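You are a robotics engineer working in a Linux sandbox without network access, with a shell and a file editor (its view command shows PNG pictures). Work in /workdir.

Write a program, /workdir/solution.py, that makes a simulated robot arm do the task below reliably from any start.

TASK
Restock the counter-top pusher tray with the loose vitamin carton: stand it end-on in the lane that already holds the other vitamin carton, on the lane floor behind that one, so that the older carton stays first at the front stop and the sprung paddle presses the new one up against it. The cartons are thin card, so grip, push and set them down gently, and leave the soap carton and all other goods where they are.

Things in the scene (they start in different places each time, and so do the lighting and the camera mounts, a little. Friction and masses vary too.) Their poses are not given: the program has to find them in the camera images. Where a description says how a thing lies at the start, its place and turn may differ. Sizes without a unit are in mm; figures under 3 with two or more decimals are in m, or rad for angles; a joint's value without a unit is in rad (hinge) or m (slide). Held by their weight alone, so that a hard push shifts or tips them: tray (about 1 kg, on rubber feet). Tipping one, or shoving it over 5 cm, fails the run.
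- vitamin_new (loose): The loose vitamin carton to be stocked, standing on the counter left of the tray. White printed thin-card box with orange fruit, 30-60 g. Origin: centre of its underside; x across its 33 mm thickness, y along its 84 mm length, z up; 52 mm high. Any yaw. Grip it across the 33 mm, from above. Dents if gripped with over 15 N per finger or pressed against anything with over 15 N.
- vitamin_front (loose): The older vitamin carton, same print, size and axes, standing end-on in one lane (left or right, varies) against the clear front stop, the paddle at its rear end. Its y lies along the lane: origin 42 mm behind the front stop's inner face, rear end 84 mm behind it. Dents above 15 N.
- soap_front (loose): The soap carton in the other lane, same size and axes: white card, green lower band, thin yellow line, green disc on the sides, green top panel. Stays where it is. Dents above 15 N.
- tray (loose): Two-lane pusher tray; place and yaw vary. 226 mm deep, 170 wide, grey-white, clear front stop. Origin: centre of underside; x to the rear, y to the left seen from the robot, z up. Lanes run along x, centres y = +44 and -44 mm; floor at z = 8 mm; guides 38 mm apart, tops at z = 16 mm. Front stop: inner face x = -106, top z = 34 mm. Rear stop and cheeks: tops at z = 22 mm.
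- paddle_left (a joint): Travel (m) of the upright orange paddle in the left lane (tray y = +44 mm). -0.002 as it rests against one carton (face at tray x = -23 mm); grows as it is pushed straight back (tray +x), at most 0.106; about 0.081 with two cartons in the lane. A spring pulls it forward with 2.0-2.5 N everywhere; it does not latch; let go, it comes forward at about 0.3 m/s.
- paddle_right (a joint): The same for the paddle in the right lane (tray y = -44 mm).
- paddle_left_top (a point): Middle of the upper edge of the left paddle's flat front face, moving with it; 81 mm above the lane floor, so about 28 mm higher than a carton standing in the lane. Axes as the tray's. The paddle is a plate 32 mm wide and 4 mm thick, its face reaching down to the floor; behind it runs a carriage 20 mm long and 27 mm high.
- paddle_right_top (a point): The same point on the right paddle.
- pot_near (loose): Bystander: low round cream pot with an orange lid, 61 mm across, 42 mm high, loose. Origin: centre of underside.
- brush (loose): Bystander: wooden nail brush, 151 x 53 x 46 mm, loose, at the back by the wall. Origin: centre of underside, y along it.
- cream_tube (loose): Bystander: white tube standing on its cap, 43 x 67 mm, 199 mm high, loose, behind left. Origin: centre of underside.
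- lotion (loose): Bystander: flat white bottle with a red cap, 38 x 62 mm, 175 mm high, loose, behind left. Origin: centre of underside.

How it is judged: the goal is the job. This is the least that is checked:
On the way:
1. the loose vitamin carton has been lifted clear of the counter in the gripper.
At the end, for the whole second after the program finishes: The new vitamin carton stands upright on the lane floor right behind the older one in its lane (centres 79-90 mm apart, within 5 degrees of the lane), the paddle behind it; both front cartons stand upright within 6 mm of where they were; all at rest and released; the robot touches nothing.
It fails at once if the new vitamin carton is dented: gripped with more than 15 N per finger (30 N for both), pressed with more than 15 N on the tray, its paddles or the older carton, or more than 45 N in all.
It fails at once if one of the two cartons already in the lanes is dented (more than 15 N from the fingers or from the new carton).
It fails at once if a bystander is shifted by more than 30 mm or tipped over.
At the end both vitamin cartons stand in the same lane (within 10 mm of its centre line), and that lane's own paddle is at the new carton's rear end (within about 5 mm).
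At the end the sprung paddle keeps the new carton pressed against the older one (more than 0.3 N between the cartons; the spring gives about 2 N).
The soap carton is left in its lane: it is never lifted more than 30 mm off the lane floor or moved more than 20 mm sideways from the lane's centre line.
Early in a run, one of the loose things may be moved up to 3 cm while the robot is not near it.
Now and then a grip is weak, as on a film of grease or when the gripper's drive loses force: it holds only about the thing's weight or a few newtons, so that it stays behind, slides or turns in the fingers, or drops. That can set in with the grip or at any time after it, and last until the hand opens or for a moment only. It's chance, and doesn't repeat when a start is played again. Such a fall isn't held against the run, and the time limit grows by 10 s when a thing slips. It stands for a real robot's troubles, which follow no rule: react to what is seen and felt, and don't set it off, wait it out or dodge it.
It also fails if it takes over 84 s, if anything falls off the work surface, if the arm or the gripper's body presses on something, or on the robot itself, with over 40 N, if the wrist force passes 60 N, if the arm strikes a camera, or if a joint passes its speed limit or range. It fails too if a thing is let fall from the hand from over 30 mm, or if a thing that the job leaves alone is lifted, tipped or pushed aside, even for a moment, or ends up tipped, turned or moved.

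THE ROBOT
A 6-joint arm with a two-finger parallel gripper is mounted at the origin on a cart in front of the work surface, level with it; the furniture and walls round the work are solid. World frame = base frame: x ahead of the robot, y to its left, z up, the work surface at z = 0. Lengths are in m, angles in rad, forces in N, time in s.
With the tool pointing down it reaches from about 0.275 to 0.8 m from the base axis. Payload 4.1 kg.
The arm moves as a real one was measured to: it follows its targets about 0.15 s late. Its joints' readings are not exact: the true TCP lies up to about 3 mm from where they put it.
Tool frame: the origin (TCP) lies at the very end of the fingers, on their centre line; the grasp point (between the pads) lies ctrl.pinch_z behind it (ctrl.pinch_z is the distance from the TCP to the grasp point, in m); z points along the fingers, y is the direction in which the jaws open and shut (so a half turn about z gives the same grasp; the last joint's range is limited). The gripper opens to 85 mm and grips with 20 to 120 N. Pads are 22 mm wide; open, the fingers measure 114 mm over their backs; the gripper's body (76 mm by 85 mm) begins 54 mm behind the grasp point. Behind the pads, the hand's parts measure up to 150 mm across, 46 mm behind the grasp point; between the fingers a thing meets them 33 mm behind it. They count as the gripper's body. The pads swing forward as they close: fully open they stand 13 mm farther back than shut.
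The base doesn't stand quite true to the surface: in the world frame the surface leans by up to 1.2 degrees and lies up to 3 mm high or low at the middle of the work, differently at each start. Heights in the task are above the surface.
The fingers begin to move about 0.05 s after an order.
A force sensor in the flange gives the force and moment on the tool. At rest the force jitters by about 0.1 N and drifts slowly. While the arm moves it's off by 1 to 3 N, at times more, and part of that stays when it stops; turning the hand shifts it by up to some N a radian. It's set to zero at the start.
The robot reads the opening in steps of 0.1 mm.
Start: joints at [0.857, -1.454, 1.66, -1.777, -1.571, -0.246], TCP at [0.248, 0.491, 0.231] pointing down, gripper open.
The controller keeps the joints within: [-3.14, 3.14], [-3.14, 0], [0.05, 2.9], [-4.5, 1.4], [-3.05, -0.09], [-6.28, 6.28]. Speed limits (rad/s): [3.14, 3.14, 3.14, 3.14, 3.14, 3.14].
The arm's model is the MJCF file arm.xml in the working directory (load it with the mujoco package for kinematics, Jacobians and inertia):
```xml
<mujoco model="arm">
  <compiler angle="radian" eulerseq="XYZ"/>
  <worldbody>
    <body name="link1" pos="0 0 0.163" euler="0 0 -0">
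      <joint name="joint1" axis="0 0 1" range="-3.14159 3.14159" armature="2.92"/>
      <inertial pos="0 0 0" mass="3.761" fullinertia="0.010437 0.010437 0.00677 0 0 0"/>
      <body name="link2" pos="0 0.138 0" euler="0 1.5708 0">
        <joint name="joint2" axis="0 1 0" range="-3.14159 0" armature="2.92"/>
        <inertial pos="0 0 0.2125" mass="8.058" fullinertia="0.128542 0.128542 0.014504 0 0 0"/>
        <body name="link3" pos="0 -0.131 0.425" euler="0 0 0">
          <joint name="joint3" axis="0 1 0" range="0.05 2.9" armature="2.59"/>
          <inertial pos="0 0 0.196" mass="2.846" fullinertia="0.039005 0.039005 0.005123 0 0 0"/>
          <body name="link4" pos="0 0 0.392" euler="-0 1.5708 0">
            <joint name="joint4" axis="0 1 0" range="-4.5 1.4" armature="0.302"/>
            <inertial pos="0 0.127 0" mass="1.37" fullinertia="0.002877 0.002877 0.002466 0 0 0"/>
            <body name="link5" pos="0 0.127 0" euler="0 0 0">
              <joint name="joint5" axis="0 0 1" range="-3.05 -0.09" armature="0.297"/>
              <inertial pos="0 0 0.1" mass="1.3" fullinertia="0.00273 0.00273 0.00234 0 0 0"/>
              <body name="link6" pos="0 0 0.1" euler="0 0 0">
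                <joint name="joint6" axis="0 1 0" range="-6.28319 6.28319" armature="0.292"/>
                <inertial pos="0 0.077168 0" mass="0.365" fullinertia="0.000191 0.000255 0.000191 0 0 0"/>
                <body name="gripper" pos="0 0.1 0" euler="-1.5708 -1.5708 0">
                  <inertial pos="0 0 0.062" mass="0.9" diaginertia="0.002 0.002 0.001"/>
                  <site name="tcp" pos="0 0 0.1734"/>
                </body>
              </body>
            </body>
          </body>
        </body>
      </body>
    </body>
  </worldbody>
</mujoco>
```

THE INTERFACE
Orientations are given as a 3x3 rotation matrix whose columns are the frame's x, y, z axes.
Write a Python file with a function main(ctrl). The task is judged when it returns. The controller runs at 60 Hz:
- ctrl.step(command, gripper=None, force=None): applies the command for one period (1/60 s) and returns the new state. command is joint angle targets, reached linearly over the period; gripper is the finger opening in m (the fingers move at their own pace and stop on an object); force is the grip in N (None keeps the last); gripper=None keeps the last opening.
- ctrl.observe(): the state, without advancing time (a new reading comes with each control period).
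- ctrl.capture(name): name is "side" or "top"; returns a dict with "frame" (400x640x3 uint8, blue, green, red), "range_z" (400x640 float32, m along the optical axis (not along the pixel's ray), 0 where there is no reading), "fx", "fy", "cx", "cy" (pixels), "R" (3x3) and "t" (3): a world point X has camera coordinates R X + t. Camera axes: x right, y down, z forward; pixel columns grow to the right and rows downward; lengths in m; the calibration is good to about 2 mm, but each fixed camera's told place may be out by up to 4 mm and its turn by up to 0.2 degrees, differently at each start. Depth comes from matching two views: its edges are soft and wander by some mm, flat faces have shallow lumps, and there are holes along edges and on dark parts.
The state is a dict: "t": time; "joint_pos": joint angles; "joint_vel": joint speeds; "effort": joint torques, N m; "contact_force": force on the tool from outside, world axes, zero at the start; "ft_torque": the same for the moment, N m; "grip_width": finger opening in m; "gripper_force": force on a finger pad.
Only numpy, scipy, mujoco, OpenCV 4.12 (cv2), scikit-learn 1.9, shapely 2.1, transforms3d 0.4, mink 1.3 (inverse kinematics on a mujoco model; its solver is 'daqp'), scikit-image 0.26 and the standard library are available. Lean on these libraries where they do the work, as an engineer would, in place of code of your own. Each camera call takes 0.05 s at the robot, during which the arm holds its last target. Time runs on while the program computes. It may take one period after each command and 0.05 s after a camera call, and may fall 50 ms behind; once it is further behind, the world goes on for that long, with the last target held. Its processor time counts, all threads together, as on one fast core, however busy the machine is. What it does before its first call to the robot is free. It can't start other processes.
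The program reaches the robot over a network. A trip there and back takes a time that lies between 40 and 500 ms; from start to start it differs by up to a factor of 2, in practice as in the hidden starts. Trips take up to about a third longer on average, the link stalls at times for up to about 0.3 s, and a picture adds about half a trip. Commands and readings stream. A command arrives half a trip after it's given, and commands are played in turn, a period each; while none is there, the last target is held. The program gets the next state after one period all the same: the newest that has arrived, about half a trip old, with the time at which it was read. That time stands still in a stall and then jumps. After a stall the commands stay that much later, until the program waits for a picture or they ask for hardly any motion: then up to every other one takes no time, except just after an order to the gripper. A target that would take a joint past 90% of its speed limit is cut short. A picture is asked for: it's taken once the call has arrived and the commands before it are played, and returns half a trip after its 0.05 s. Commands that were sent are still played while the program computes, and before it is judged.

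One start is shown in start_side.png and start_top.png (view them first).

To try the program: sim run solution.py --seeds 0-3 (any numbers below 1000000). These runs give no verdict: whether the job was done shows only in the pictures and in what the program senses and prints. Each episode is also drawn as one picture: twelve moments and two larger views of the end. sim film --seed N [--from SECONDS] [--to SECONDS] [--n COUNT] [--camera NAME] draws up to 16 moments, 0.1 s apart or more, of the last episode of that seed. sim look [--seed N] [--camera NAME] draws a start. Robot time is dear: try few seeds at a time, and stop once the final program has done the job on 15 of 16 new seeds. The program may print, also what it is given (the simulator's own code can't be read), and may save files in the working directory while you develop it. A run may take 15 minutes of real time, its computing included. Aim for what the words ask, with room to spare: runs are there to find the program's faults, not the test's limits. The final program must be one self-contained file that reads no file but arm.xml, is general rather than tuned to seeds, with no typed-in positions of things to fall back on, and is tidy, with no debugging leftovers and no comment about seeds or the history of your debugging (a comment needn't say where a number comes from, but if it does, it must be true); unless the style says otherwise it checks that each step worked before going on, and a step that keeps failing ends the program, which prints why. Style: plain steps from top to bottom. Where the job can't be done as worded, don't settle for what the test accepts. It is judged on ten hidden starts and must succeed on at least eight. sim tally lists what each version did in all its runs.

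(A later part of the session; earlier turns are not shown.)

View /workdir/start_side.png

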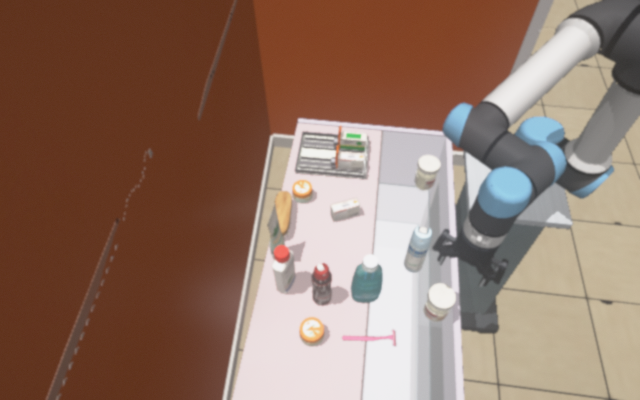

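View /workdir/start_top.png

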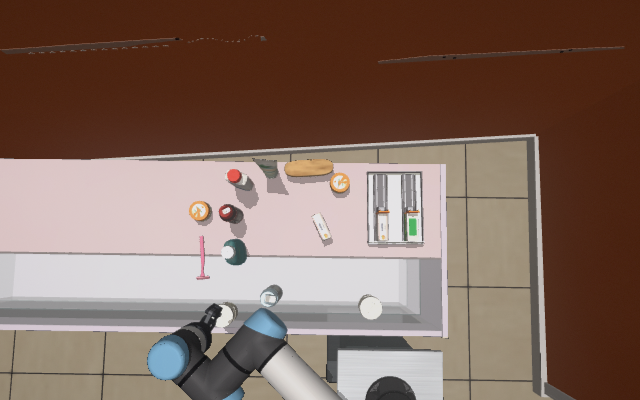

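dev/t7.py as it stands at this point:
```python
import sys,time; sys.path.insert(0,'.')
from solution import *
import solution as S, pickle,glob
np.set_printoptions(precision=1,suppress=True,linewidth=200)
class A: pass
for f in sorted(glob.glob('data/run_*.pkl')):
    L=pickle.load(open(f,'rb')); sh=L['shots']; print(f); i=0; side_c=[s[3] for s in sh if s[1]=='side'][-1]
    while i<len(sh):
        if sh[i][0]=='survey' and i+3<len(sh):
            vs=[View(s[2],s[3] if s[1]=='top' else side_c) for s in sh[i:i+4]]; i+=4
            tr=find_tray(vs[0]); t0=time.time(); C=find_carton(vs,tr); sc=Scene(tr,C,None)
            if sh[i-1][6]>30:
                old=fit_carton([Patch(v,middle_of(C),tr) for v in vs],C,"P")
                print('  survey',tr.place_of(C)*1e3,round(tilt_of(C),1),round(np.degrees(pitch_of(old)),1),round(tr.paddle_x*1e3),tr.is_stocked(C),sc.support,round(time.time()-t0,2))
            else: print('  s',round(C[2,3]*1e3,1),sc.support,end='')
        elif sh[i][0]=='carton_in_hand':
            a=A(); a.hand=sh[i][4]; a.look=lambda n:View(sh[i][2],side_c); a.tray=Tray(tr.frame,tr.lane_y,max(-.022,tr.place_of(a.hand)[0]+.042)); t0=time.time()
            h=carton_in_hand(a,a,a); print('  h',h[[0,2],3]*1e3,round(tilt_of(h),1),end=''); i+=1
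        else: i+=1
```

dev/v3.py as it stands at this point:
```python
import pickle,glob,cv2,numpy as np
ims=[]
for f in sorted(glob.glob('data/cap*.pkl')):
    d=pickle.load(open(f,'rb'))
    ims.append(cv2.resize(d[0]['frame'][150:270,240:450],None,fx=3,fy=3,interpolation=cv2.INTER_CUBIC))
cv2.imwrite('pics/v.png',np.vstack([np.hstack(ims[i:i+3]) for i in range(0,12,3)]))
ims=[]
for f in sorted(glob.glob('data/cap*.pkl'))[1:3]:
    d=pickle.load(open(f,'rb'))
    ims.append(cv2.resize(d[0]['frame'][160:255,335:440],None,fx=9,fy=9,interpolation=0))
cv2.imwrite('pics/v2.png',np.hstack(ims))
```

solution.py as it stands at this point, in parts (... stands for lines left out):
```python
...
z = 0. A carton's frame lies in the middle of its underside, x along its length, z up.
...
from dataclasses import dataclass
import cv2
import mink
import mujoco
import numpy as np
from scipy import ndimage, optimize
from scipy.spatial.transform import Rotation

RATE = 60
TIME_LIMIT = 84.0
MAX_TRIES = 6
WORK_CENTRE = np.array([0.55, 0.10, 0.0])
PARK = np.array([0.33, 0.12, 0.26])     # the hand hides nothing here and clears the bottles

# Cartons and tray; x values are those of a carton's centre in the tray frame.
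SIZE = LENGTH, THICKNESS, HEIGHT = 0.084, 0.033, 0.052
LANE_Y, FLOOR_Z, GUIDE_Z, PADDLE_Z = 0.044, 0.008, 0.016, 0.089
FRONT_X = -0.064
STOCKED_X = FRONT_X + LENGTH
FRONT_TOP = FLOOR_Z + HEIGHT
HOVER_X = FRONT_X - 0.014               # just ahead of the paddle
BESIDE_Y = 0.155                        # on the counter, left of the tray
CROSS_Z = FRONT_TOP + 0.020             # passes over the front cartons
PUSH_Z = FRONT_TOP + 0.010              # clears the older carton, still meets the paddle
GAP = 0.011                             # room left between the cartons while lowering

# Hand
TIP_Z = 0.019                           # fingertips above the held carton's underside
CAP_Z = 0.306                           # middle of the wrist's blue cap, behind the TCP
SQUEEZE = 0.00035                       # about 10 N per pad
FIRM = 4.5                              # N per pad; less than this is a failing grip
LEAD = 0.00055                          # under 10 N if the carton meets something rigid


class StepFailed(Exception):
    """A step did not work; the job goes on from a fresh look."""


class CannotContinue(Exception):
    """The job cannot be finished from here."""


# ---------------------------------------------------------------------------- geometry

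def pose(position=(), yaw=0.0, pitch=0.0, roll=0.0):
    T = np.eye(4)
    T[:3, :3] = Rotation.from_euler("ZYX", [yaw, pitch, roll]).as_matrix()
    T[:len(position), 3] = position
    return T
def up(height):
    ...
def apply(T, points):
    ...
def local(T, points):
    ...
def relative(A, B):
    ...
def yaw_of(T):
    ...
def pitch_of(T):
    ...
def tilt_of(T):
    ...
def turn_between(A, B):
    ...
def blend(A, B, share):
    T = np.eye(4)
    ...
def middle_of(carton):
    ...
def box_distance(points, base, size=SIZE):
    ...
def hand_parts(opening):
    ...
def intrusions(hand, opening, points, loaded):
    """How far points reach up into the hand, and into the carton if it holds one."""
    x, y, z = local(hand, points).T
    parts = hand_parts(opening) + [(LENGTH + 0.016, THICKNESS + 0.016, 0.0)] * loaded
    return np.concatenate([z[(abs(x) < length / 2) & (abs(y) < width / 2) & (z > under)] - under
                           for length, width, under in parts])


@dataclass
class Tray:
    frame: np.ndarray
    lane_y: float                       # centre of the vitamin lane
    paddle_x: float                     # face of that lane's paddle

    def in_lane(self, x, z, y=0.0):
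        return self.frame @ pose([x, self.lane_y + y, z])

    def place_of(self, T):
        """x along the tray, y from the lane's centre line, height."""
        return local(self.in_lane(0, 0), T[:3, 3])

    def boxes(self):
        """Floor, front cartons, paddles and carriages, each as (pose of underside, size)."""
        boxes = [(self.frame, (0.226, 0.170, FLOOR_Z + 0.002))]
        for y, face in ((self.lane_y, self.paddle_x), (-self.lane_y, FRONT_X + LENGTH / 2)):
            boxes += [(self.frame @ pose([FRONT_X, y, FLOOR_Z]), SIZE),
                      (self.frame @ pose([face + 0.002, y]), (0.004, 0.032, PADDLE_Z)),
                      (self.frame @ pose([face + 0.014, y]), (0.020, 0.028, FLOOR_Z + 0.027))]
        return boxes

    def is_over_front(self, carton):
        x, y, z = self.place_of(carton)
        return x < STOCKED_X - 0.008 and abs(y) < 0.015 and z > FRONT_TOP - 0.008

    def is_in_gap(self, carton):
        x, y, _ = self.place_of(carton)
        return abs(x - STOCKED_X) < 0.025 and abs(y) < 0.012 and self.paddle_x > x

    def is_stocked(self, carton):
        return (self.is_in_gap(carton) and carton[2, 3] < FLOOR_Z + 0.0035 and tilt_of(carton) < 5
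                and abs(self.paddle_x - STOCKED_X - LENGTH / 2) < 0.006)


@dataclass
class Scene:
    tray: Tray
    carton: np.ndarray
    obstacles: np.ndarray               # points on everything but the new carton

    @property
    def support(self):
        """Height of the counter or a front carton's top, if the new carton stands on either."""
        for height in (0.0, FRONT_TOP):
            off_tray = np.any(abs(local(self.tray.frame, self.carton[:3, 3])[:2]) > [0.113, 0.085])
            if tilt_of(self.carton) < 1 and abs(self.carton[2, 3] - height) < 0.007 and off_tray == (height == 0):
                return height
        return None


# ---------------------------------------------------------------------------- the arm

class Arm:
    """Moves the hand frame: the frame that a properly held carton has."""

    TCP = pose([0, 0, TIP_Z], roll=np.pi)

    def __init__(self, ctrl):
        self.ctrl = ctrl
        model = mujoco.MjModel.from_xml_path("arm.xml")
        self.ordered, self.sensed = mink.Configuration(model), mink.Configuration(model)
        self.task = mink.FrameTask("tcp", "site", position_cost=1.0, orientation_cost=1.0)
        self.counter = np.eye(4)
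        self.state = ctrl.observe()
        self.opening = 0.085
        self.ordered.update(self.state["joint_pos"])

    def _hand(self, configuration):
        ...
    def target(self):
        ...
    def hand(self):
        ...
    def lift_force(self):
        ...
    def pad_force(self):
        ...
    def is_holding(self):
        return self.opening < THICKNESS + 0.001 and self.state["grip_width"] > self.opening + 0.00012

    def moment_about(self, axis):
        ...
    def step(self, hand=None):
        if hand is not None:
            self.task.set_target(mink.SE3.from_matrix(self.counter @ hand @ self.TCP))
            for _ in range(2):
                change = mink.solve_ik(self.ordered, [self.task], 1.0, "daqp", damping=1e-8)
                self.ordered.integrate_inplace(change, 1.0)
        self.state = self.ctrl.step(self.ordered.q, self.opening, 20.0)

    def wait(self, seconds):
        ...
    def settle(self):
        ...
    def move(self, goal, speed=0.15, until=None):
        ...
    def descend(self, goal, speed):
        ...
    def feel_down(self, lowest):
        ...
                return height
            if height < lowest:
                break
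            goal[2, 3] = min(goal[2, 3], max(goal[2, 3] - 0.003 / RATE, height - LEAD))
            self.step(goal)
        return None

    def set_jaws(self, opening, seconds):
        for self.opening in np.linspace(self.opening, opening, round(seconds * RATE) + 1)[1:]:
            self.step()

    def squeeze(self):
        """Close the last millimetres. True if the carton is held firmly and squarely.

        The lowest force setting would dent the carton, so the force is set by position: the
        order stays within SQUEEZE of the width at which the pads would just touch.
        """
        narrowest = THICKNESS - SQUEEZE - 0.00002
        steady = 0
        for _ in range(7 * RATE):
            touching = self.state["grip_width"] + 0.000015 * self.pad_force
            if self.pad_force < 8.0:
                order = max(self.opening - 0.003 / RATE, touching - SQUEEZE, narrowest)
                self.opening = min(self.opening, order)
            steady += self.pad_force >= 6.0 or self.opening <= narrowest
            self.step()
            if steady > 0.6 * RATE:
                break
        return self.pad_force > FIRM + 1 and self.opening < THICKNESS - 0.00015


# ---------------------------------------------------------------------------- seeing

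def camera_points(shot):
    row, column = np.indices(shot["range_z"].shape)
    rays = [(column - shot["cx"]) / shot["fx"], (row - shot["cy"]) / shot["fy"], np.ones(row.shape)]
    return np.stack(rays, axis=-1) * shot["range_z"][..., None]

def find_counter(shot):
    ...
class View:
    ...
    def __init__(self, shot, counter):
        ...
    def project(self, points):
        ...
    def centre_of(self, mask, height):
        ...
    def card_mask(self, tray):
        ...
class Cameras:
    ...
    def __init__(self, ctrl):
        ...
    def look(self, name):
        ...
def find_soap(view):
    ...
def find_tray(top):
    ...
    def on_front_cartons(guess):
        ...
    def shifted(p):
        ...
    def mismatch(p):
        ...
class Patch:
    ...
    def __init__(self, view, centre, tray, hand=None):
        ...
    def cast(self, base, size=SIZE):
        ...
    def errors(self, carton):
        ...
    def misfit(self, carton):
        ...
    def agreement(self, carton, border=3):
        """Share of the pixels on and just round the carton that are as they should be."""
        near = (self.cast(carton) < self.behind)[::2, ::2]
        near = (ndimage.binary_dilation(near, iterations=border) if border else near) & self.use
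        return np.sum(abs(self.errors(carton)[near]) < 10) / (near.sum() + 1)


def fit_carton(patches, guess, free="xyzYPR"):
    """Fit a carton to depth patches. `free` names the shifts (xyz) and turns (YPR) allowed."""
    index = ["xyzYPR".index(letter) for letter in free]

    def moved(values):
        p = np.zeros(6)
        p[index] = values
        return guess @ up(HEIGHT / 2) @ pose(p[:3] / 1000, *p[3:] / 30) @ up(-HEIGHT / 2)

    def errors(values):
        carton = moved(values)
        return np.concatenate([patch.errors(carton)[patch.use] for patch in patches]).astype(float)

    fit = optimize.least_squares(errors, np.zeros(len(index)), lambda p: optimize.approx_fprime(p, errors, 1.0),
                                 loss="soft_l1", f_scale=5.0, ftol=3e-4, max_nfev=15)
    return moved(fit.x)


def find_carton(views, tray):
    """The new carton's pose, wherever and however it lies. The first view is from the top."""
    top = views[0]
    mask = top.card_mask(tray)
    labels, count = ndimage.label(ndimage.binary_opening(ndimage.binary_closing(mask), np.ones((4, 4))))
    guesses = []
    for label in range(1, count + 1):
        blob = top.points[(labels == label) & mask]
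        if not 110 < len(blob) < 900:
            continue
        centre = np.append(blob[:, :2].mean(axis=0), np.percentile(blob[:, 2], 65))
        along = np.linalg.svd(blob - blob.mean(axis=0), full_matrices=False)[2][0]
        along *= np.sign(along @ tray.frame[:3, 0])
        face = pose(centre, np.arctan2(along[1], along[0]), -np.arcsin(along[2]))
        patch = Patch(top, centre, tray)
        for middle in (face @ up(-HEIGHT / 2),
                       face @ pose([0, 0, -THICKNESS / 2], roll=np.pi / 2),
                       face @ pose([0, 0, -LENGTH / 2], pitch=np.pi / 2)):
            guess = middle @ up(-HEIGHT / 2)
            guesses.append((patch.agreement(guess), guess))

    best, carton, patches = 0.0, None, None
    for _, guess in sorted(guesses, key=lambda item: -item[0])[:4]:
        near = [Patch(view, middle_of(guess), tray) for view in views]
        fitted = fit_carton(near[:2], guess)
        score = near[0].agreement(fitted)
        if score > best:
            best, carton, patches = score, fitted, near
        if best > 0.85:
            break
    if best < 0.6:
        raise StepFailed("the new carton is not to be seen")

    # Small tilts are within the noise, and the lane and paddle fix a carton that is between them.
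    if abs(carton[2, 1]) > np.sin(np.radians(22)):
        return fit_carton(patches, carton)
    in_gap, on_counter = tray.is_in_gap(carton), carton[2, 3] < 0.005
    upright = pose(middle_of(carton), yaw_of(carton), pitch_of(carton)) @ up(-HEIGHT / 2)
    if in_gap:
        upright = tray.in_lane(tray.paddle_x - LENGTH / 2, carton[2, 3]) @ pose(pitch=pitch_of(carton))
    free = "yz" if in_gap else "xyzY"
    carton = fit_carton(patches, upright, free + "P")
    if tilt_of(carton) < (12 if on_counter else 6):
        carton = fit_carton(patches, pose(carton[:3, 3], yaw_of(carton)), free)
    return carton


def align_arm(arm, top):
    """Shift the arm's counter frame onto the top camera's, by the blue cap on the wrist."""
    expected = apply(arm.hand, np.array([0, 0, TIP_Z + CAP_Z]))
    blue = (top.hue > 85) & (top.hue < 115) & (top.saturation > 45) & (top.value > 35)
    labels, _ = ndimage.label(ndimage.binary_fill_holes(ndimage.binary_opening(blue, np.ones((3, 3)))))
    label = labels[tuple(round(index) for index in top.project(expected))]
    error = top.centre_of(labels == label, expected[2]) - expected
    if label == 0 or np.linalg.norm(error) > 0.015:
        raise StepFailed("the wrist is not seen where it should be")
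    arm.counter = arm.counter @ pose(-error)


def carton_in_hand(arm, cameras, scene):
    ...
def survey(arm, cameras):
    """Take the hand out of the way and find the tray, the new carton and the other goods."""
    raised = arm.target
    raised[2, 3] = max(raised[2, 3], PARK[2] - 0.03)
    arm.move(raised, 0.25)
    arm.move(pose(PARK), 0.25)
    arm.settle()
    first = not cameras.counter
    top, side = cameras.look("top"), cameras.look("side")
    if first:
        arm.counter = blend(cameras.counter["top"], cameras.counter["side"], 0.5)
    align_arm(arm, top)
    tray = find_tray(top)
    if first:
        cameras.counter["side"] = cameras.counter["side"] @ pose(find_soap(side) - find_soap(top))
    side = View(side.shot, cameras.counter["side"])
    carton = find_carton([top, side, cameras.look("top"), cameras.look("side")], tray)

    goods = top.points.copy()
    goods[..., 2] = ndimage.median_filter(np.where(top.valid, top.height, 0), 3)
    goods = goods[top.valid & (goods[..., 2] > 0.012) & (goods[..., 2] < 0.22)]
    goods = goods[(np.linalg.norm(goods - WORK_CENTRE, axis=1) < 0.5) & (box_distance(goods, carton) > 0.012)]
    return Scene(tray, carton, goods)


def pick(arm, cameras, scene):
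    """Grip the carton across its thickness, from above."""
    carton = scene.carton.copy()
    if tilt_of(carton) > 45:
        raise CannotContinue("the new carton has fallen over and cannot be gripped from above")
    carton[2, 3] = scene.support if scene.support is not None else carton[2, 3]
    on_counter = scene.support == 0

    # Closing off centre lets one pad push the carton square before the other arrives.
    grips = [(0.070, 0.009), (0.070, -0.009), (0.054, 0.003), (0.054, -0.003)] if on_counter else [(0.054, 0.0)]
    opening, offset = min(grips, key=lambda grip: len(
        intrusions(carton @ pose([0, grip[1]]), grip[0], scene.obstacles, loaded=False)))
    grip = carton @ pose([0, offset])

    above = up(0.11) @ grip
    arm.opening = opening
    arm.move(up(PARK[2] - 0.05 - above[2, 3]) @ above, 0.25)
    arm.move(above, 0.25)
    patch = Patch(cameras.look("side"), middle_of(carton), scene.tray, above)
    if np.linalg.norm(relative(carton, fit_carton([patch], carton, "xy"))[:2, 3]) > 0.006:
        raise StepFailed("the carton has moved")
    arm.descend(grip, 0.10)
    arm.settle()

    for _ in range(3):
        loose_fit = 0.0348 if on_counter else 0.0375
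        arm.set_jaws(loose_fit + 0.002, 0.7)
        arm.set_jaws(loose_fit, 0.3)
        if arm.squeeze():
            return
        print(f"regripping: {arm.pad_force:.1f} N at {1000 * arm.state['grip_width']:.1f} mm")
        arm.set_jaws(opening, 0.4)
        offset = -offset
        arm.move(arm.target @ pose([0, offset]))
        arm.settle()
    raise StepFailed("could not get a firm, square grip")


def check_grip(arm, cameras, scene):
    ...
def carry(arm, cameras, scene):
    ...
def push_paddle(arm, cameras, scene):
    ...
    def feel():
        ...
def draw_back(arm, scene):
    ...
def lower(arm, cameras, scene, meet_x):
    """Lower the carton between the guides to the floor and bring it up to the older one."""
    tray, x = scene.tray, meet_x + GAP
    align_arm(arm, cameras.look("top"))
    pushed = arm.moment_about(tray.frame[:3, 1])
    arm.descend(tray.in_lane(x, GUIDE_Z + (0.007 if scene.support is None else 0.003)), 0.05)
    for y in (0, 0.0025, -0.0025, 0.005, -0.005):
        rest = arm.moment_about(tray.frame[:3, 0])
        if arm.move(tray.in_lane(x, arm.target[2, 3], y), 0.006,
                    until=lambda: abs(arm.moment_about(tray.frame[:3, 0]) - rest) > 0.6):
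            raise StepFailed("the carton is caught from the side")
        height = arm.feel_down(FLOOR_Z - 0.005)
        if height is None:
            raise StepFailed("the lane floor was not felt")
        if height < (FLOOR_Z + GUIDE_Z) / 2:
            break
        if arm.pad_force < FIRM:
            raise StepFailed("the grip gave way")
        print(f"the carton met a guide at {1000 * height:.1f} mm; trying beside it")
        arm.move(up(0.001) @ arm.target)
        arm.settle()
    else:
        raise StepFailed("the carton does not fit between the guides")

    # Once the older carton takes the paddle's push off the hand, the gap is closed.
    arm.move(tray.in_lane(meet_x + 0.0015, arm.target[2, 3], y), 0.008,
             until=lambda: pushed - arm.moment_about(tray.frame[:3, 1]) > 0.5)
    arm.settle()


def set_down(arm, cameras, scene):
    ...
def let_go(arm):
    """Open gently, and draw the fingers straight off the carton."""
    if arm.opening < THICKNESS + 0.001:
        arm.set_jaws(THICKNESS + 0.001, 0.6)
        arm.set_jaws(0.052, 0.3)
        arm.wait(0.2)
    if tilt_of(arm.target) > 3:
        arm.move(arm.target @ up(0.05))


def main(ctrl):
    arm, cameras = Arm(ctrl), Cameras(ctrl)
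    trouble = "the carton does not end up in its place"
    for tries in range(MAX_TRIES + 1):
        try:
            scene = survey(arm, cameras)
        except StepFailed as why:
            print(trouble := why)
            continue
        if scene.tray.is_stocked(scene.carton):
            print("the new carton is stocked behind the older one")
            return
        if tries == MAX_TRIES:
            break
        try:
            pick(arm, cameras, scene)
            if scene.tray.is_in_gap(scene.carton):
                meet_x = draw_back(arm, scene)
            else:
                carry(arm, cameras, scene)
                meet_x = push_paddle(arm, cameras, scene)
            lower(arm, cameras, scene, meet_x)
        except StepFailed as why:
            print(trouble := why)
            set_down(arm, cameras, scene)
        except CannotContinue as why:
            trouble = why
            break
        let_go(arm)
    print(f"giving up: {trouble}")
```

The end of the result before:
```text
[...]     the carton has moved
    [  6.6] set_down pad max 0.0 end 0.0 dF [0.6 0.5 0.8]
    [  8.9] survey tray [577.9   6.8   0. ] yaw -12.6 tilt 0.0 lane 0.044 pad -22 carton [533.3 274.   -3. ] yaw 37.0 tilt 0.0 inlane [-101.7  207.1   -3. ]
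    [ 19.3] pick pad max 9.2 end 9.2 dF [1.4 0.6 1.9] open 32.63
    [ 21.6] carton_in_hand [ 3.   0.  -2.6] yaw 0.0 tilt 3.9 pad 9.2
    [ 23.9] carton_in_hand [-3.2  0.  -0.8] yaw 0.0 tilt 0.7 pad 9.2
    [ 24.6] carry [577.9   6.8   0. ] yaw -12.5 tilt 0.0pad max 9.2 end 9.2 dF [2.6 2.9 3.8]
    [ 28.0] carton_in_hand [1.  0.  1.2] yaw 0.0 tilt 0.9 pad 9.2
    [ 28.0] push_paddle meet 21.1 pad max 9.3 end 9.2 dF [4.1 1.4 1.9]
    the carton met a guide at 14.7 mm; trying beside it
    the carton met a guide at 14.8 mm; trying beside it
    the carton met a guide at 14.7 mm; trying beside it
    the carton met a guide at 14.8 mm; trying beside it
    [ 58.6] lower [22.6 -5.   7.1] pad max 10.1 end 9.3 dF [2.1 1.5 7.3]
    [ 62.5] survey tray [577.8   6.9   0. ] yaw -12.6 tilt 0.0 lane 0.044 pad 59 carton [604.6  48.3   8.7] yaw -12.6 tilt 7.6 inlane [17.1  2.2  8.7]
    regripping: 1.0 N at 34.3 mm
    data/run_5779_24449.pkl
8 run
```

```bash
cd /workdir; mkdir -p data/r2; mv data/run_* data/r2; cat > dev/t9.py <<'E'
import sys,time; sys.path.insert(0,'.')
from solution import *
import solution as S, pickle,glob
cols=[]
for f,k in [('5928',0),('5745',0),('5816',1),('5779',2),('5928',3),('5872',2)]:
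    L=pickle.load(open(glob.glob(f'data/r2/run_{f}*')[0],'rb')); sh=[s for s in L['shots'] if s[0]=='survey']; side_c=[s[3] for s in sh if s[1]=='side'][-1]
    vs=[View(s[2],s[3] if s[1]=='top' else side_c) for s in sh[4*k:4*k+4]]; tr=find_tray(vs[0]); col=[]
    P={'5928':[.52,.12,.05],'5745':[.57,.28,.05],'5816':[.58,.33,.05],'5779':[.6,.05,.05],'5872':[.54,.2,.03]}[f]
    if k==3: P=[.5,.03,.08]
    for v in vs:
        r,c=[int(a) for a in v.project(np.array(P))]; sl=np.s_[r-35:r+35,c-35:c+35]
        hv=cv2.applyColorMap(np.clip((v.height[sl]+.01)/.12*255,0,255).astype(np.uint8),cv2.COLORMAP_TURBO); hv[~v.valid[sl]]=0
        if v in vs[:2]: col+=[v.shot['frame'][sl],hv]
        if v is vs[0]: col.append(np.repeat(v.card_mask(tr)[sl][...,None]*np.uint8(255),3,2))
    cols.append(cv2.resize(np.vstack(col),None,fx=4,fy=4,interpolation=0))
cv2.imwrite('pics/v.png',np.hstack(cols))
L=pickle.load(open(glob.glob('data/r2/run_5779*')[0],'rb')); lg=[l[3] for l in L['log'] if l[0]=='lower']
F=np.array([l['contact_force'] for l in lg]); M=np.array([l['ft_torque'] for l in lg]); R=pose([0],np.radians(-12.6))[:3,:3]; F=F@R; M=M@R
from scipy.signal import find_peaks
np.set_printoptions(precision=3,suppress=True)
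for i in find_peaks(ndimage.uniform_filter1d(F[:,2],5),prominence=3)[0]:
    dF=F[i-4:i+5].mean(0)-F[i-50:i-25].mean(0); dM=M[i-4:i+5].mean(0)-M[i-50:i-25].mean(0); print(lg[i]['t'],dF,dM,(dM[0]-.283*dF[1])/dF[2])
for l in L['log'][-700::20]: print(l[0],round(l[3]['t'],1),round(l[2]*1e3,2),round(l[3]['grip_width']*1e3,1),round(l[3]['gripper_force'],1))
E
python dev/t9.py
```

View /workdir/pics/v.png

```text
34.7 [-1.188 -0.593  5.286] [-0.031  0.401  0.007] 0.02593984489038967
37.8583 [-1.131 -0.349  4.512] [-0.042  0.33   0.007] 0.012581826441169043
41.6 [-1.151 -0.198  3.905] [-0.011  0.29   0.013] 0.011428812356830426
45.4083 [-1.346 -0.156  4.778] [-0.039  0.37   0.005] 0.0010020652232733541
57.0833 [-1.325 -0.015  5.24 ] [-0.096  0.389 -0.006] -0.017457518441581967
pick 72.2 35.93 36.3 1.0
pick 72.5 35.75 36.0 0.9
pick 72.9 35.57 35.9 0.9
pick 73.2 35.41 35.8 1.0
pick 73.5 35.28 35.6 1.0
pick 73.9 35.15 35.5 1.0
pick 74.2 35.03 35.4 1.0
pick 74.5 34.89 35.2 1.0
pick 74.9 34.72 35.0 1.1
pick 75.2 34.54 34.8 0.6
pick 75.5 34.37 34.7 1.0
pick 75.8 34.24 34.6 1.0
pick 76.2 34.12 34.4 1.0
pick 76.5 35.65 34.3 1.0
pick 76.9 52.33 34.2 1.1
pick 77.2 52.27 40.3 0.0
pick 77.5 45.37 53.9 0.0
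pick 77.9 39.17 50.3 0.0
pick 78.2 37.5 43.4 0.0
pick 78.5 37.5 38.5 0.0
pick 78.9 37.09 37.4 0.0
pick 79.2 37.09 37.4 0.0
pick 79.5 36.7 37.0 0.0
pick 79.9 36.7 37.0 0.0
pick 80.2 36.31 36.7 0.0
pick 80.5 36.26 36.5 0.0
pick 80.9 35.92 36.3 0.0
pick 81.2 35.79 36.0 0.0
pick 81.5 35.53 35.9 0.0
pick 81.9 35.27 35.6 0.0
pick 82.2 35.14 35.5 0.0
pick 82.5 34.78 35.1 0.0
pick 82.8 34.75 35.1 0.0
pick 83.2 34.36 34.7 0.0
pick 83.5 34.36 34.7 0.0
```

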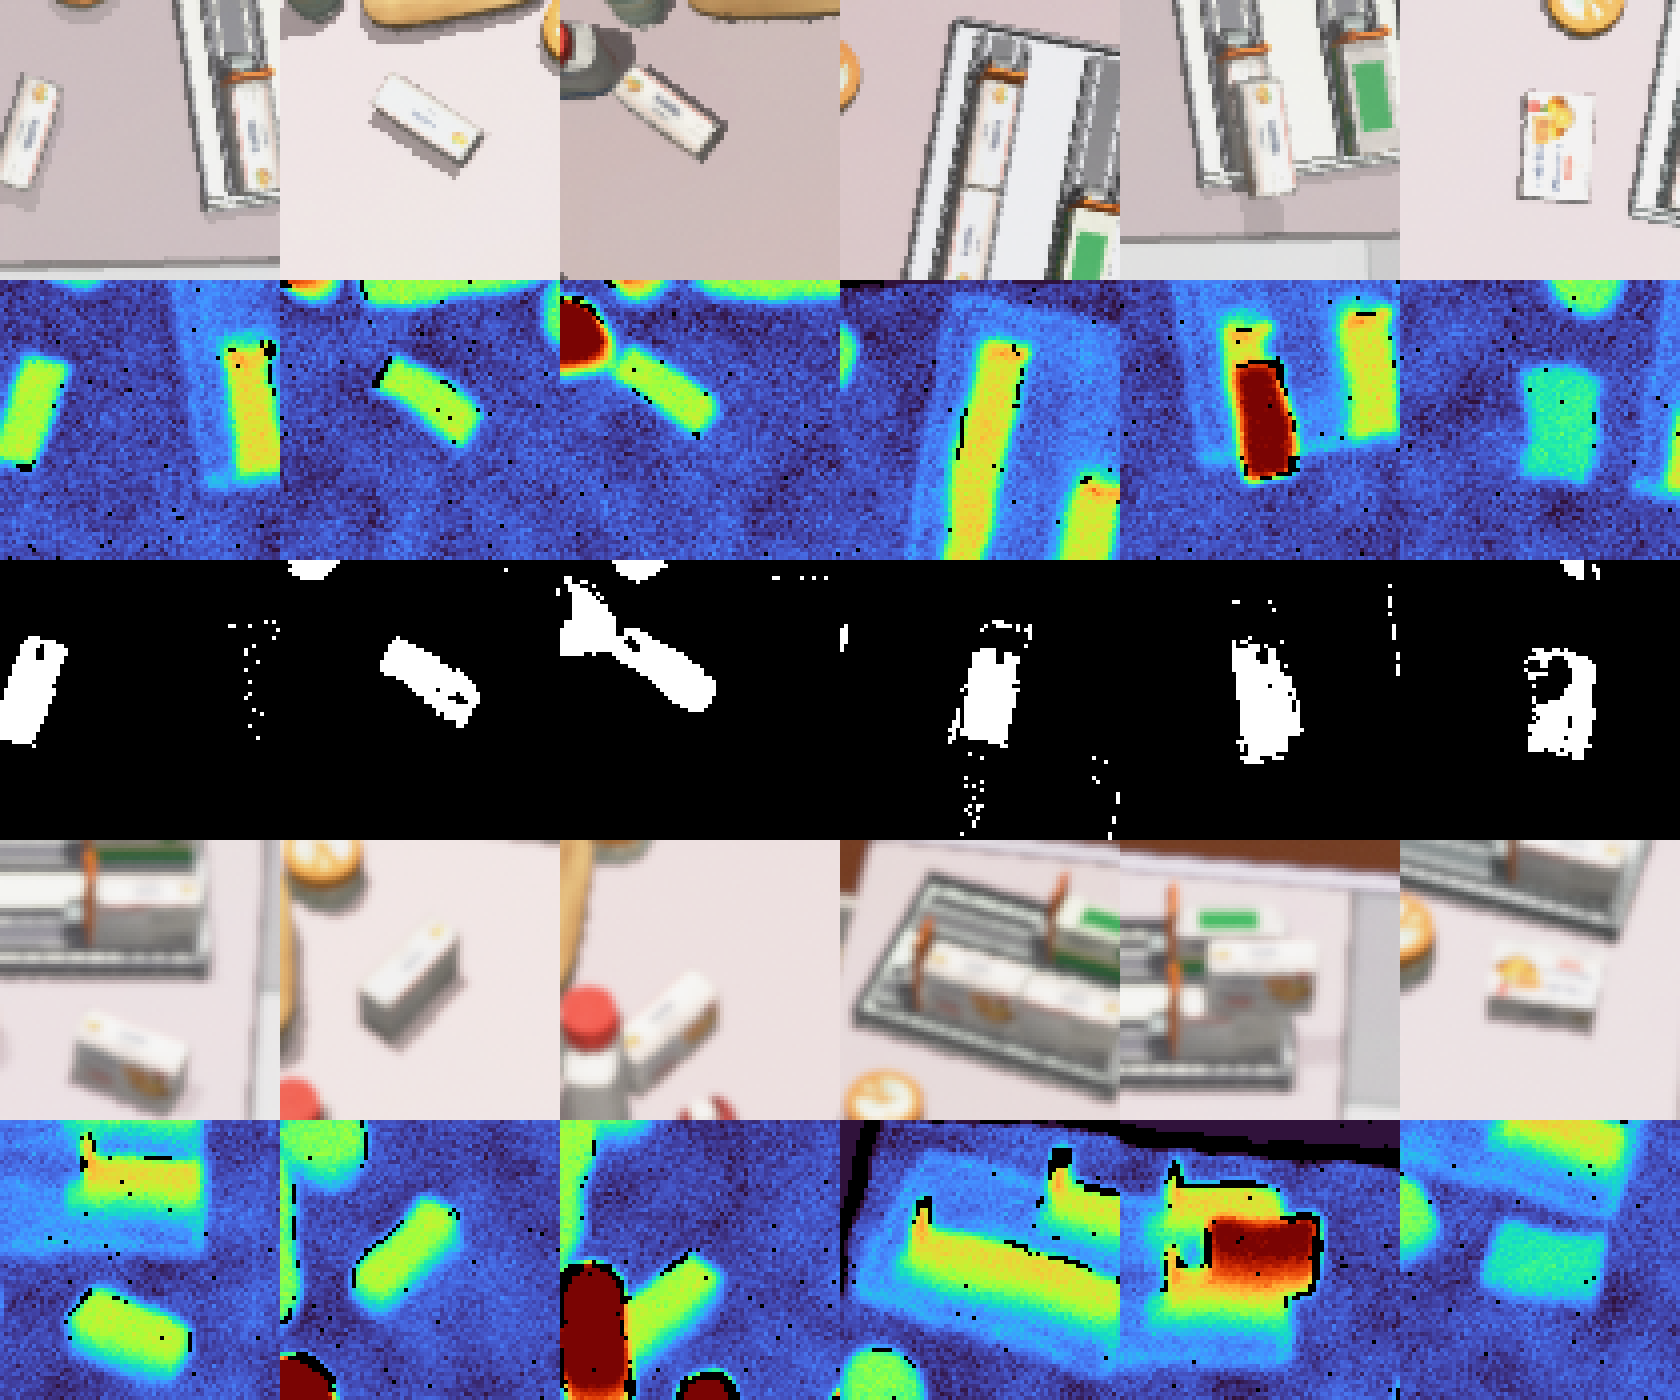

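```bash
cd /workdir; python - <<'E'
s=open('solution.py').read()
def rep(a,b):
    global s
    assert s.count(a)==1,a
    s=s.replace(a,b)
def between(a,b,new):
    global s
    i=s.index(a); j=s.index(b,i); s=s[:i]+new+s[j:]
between("def find_carton(","def align_arm(",'''def top_faces(top, tray, lowest, highest):
    """A pose on each pale, carton-sized surface between two heights, x along its length."""
    mask = top.card_mask(tray) & (top.height > lowest) & (top.height < highest)
    labels, count = ndimage.label(ndimage.binary_opening(ndimage.binary_closing(mask), np.ones((4, 4))))
    for label in range(1, count + 1):
        blob = top.points[(labels == label) & mask]
        if 110 < len(blob) < 600:
            along = np.linalg.svd(blob - blob.mean(axis=0), full_matrices=False)[2][0]
            along *= np.sign(along @ tray.frame[:3, 0])
            centre = np.append(blob[:, :2].mean(axis=0), np.percentile(blob[:, 2], 65))
            yield pose(centre, np.arctan2(along[1], along[0]), -np.arcsin(along[2]))


def find_carton(tops, sides, tray):
    """The new carton's pose, and the height it stands at if that is the counter or a carton."""

    def fit(guess, free):
        patches = [Patch(view, middle_of(guess), tray) for view in tops + sides]
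        carton = fit_carton(patches, guess, free)
        return min(patch.agreement(carton) for patch in patches[:len(tops)]), carton

    def fit_tilted(guess, free):
        score, carton = fit(guess, free + "P")
        if tilt_of(carton) < 9:         # within the noise of level
            score, carton = fit(pose(carton[:3, 3], yaw_of(carton)), free)
        return score, carton

    if tray.paddle_x > STOCKED_X:       # held back by something: the carton is in the gap
        guesses = [tray.in_lane(tray.paddle_x - LENGTH / 2, z + HEIGHT / 2) @ pose(pitch=pitch) @ up(-HEIGHT / 2)
                   for z in np.arange(FLOOR_Z, FRONT_TOP, 0.008) for pitch in np.arange(-3, 4) * 0.2]
        score, carton = fit_tilted(min(guesses, key=Patch(tops[0], middle_of(guesses[0]), tray).misfit), "yz")
        if score > 0.55:
            return pose(-tray.place_of(carton)[1] * tray.frame[:3, 1]) @ carton, None

    for support, needed in ((0.0, 0.68), (FRONT_TOP, 0.55)):
        faces = top_faces(tops[0], tray, support + HEIGHT - 0.014, support + HEIGHT + 0.012)
        fits = [fit(pose([*face[:2, 3], support], yaw_of(face)), "xyY")
                for face in faces if tray.covers(face) == (support > 0)]
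        score, carton = max(fits, key=lambda item: item[0], default=(0, None))
        if score > needed:
            return carton, support

    fits = [fit_tilted(face @ up(-HEIGHT), "xyzY") for face in top_faces(tops[0], tray, 0.04, 0.16)]
    score, carton = max(fits, key=lambda item: item[0], default=(0, None))
    if score > 0.68 and carton[2, 3] > 0.003 and tilt_of(carton) < 40:
        return carton, None
    raise StepFailed("the new carton is not seen standing anywhere; it may have fallen over")


''')
rep('''def fit_carton(patches, guess, free="xyzYPR"):
    """Fit a carton to depth patches. `free` names the shifts (xyz) and turns (YPR) allowed."""
    index = ["xyzYPR".index(letter) for letter in free]
''','''def fit_carton(patches, guess, free):
    """Fit a carton to depth patches. `free` names what may change: x, y, z, Yaw, Pitch."""
    index = ["xyzYP".index(letter) for letter in free]
''')
rep("p = np.zeros(6)","p = np.zeros(5)")
between("    @property\n    def support(self):","# ---------------------------------------------------------------------------- the arm","\n")
rep('''    carton: np.ndarray
    obstacles''','''    carton: np.ndarray
    support: float | None               # height of what the carton stands on, if known
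    obstacles''')
rep('''    def is_over_front(''','''    def covers(self, T):
        return bool(np.all(abs(local(self.frame, T[:3, 3])[:2]) < [0.113, 0.085]))

    def is_over_front(''')
rep('''    carton = find_carton([top, side, cameras.look("top"), cameras.look("side")], tray)
''','''    sides = [side, cameras.look("side")]
    carton, support = find_carton([top, cameras.look("top")], sides, tray)
''')
rep("Scene(tray, carton, goods)","Scene(tray, carton, support, goods)")
between("    carton = scene.carton.copy()\n","\n    # Closing off centre","    carton, on_counter = scene.carton, scene.support == 0\n")
between("class CannotContinue","# ---------------------------------------------------------------------------- geometry","")
rep('''        except CannotContinue as why:
            trouble = why
            break
''','')
rep("MAX_TRIES = 6","MAX_TRIES = 8")
rep("else 0.0375","else 0.036")
rep("(0, 0.0025, -0.0025, 0.005, -0.005)","(0, 0.003, -0.003, 0.006, -0.006)")
between("    def set_jaws(","# ---------------------------------------------------------------------------- seeing",'''    def set_jaws(self, opening, seconds):
        self.gripping = False
        for self.opening in np.linspace(self.opening, opening, round(seconds * RATE) + 1)[1:]:
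            self.step()

    def _keep_grip(self):
        """The lowest force setting would dent the carton, so the force is set by position: the
        order stays within SQUEEZE of the width at which the pads would just touch."""
        if self.pad_force < 7.5:
            touching = self.state["grip_width"] + PAD_GIVE * self.pad_force
            order = max(self.opening - 0.003 / RATE, touching - SQUEEZE, NARROWEST)
            self.opening = min(self.opening, order)

    def squeeze(self):
        """Close the last millimetres, and keep up the grip from here on."""
        self.gripping = True
        steady = 0
        for _ in range(8 * RATE):
            self.step()
            steady += self.pad_force >= 6.0 or self.opening <= NARROWEST
            if steady > 0.6 * RATE:
                return


''')
rep('''        self.state = self.ctrl.step(''','''        if self.gripping:
            self._keep_grip()
        self.state = self.ctrl.step(''')
rep("        self.opening = 0.085\n","        self.opening, self.gripping = 0.085, False\n")
rep("return self.opening < THICKNESS + 0.001 and self.state","return self.gripping and self.state")
rep('''FIRM = 4.5''','''NARROWEST = THICKNESS - 0.00037
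PAD_GIVE = 0.000015                     # m of width lost per N on a pad
FIRM = 4.5''')
rep("    if arm.opening < THICKNESS + 0.001:\n        arm.set_jaws(THICKNESS + 0.001, 0.6)","    if arm.gripping:\n        arm.set_jaws(arm.opening + 0.0015, 0.6)")
between("    for _ in range(3):\n        loose_fit","        print(f\"regripping",'''    # A skewed carton reads wider: 0.4 mm for each degree.
    loose_fit = 0.0348 if on_counter else 0.036
    for excess in (0.0 if on_counter else 0.0003, 0.0003, 0.0004):
        arm.set_jaws(loose_fit + 0.002, 0.7)
        arm.set_jaws(loose_fit, 0.3)
        arm.squeeze()
        if arm.pad_force > FIRM + 1 and arm.opening < THICKNESS + excess - 0.0001:
            return
''')
open('solution.py','w').write(s)
E
cat > dev/t7.py <<'E'
import sys,time; sys.path.insert(0,'.')
from solution import *
import solution as S, pickle,glob
np.set_printoptions(precision=1,suppress=True,linewidth=200)
ag=S.Patch.agreement; sc=[]
def a2(*a,**k): sc.append(ag(*a,**k)); return sc[-1]
S.Patch.agreement=a2
for f in sorted(glob.glob(sys.argv[1])):
    L=pickle.load(open(f,'rb')); sh=[s for s in L['shots'] if s[0]=='survey']; side_c=[s[3] for s in sh if s[1]=='side'][-1]
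    for i in range(0,len(sh)-3,4):
        vs={n:[View(s[2],s[3] if n=='top' else side_c) for s in sh[i:i+4] if s[1]==n] for n in('top','side')}
        tr=find_tray(vs['top'][0]); t0=time.time(); sc.clear()
        try: C,sup=find_carton(vs['top'],vs['side'],tr); r=(tr.place_of(C)*1e3,round(np.degrees(yaw_of(C))),round(tilt_of(C)),sup,bool(tr.is_stocked(C)))
        except StepFailed: r=('FAIL',)
        print(f[-14:-10],i//4,round(tr.paddle_x*1e3),*r,(np.array(sc)*100).round(),round(time.time()-t0,2))
E
python dev/t7.py 'data/r?/run*'
```

```text
5576 0 -22 [-74.4 151.    0. ] -90 0 0.0 False [83. 83.] 0.04
5576 1 -22 [-65.6 131.4   0. ] -87 0 0.0 False [89. 95.] 0.04
5576 2 61 [19.7 -0.   5.9] -5 0 None True [80. 85. 80. 85.] 0.03
5592 0 -21 [ 55.9 324.1  -0. ] -5 0 0.0 False [88. 85.] 0.03
5592 1 -21 [ 76.1 315.8   0. ] -8 0 0.0 False [84. 77.] 0.03
5592 2 61 [18.3 -0.   8.9] 2 0 None True [89. 94. 90. 94.] 0.03
5652 0 -22 FAIL [53. 50. 26. 32. 11. 12. 54. 49. 52. 50. 44. 40. 42. 40. 46. 42.] 0.33
5652 1 -22 [-21.7 267.3   0. ] 83 0 0.0 False [84. 89.] 0.03
5652 2 60 [18.1 -0.   9.1] 9 0 None True [90. 93. 90. 93.] 0.03
5668 0 -24 [-171.2  385.7    0. ] 2 0 0.0 False [90. 91.] 0.03
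5668 1 -23 [-164.3  369.7    0. ] 3 0 0.0 False [85. 94.] 0.03
5668 2 59 [16. -0.  5.] -14 0 None True [87. 89. 89. 89.] 0.04
5735 0 -21 [ 64.6 329.9   0. ] -77 0 0.0 False [89. 86.] 0.04
5735 1 -21 [ 84.  314.6   0. ] -78 0 0.0 False [76. 84.] 0.04
5735 2 62 [21.4 -0.   6. ] 13 0 None True [92. 88. 93. 88.] 0.04
5740 0 -23 [-67.4 107.4   0. ] -35 0 0.0 False [87. 91.] 0.04
5740 1 -23 [-81.3 129.5  -0. ] -33 0 0.0 False [96. 79.] 0.04
5740 2 60 [19.5 -0.   7.1] -14 0 None True [88. 92. 88. 91.] 0.04
5803 0 -23 [-119.5  275.5    0. ] 28 0 0.0 False [80. 73.] 0.04
5803 1 -23 [-100.6  269.9    0. ] 26 0 0.0 False [80. 72.] 0.04
5803 2 59 [17.1  0.   7.8] -9 0 None True [87. 79. 87. 79.] 0.04
5863 0 -24 [-17.6 241.4   0. ] -88 0 0.0 False [87. 85.] 0.04
5863 1 -24 [-45.1 250.5   0. ] -91 0 0.0 False [82. 80.] 0.04
5863 2 59 [16.   0.   7.1] -6 0 None True [95. 89. 95. 89.] 0.03
5880 0 -22 [-82.4 313.8   0. ] -45 0 0.0 False [91. 81.] 0.04
5880 1 -22 [-96.  303.8   0. ] -44 0 0.0 False [79. 78.] 0.04
5880 2 60 [18.9 -0.   4.6] -8 0 None True [89. 89. 88. 89.] 0.03
5880 3 60 [17.4 -0.   5.1] -8 0 None True [90. 83. 89. 83.] 0.05
5880 4 60 [17.8 -0.   5.9] -8 0 None True [85. 82. 85. 83.] 0.04
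5894 0 -22 [-31.9 276.2   0. ] -74 0 0.0 False [91. 90.] 0.03
5894 1 -22 [-14. 279.   0.] -76 0 0.0 False [86. 88.] 0.05
5894 2 60 [17.5 -0.   6.1] 8 0 None True [87. 90. 87. 90.] 0.05
5896 0 -22 FAIL [47. 54. 21. 24. 47. 56. 41. 57.] 0.2
5896 1 -22 [ -4.1 158.9   0. ] -46 0 0.0 False [81. 79.] 0.04
5896 2 60 [17.7  0.   7.3] 8 0 None True [91. 86. 91. 85.] 0.03
5942 0 -20 [-128.6  162.6    0. ] -92 0 0.0 False [83. 80.] 0.05
5942 1 -20 [-105.2  162.2    0. ] 87 0 0.0 False [79. 89.] 0.04
5942 2 62 [20.  -0.   7.6] -3 0 None True [83. 88. 83. 88.] 0.03
5745 0 -22 FAIL [63. 83. 19. 18. 33. 31. 59. 89. 61. 87. 32. 35.] 0.3
5779 0 -22 [-117.4  191.6    0. ] 36 0 0.0 False [89. 77.] 0.04
5779 1 -22 [-101.7  207.9    0. ] 37 0 0.0 False [72. 84.] 0.04
5779 2 59 [14.3 -0.   8.5] -13 0 None True [89. 96. 89. 97.] 0.04
5816 0 -24 [-53.5 330.8   0. ] 51 0 0.0 False [77. 69.] 0.04
5816 1 -24 [-55.6 360.3   0. ] 52 0 0.0 False [75. 73.] 0.05
5849 0 -20 [-148.8  288.     0. ] -5 0 0.0 False [90. 92.] 0.04
5849 1 -20 [-145.9  271.5    0. ] -6 0 0.0 False [86. 82.] 0.04
5849 2 63 [20.  -0.   6.5] -11 0 None True [79. 84. 79. 84.] 0.04
5872 0 -23 [-130.4  106.4    0. ] 32 0 0.0 False [87. 77.] 0.04
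5872 1 -23 [-145.   112.8    0. ] 32 0 0.0 False [77. 85.] 0.04
5872 2 -23 FAIL [30. 30. 33. 33.] 0.14
5877 0 -21 [-27.  276.7   0. ] -55 0 0.0 False [91. 90.] 0.04
5877 1 -21 [ -5.3 289.9   0. ] -54 0 0.0 False [82. 80.] 0.04
5877 2 -21 [-55.9 163.7   0. ] -7 0 0.0 False [91. 89.] 0.05
5877 3 63 [20.2 -0.   7.6] 12 0 None True [89. 81. 89. 82.] 0.03
5898 0 -23 [  4.4 231.2   0. ] -77 0 0.0 False [93. 91.] 0.04
5898 1 -24 [ 23.7 222.1   0. ] -76 0 0.0 False [87. 84.] 0.04
5898 2 -23 [-64.5  -0.6  60. ] 11 0 0.06 False [70. 75.] 0.05
5898 3 58 [16.4  0.   6.4] 10 0 None True [89. 86. 88. 86.] 0.04
5928 0 -21 FAIL [27. 77. 31. 30. 26. 27. 27. 78. 27. 77. 36. 34.] 0.31
5928 1 -22 [-47.9 141.9   0. ] -20 0 0.0 False [87. 83.] 0.05
5928 2 -21 [-84.6  -0.9  60. ] 7 0 0.06 False [79. 81.] 0.05
5928 3 -21 [-84.5  -0.4  60. ] 9 0 0.06 False [74. 78.] 0.06
```

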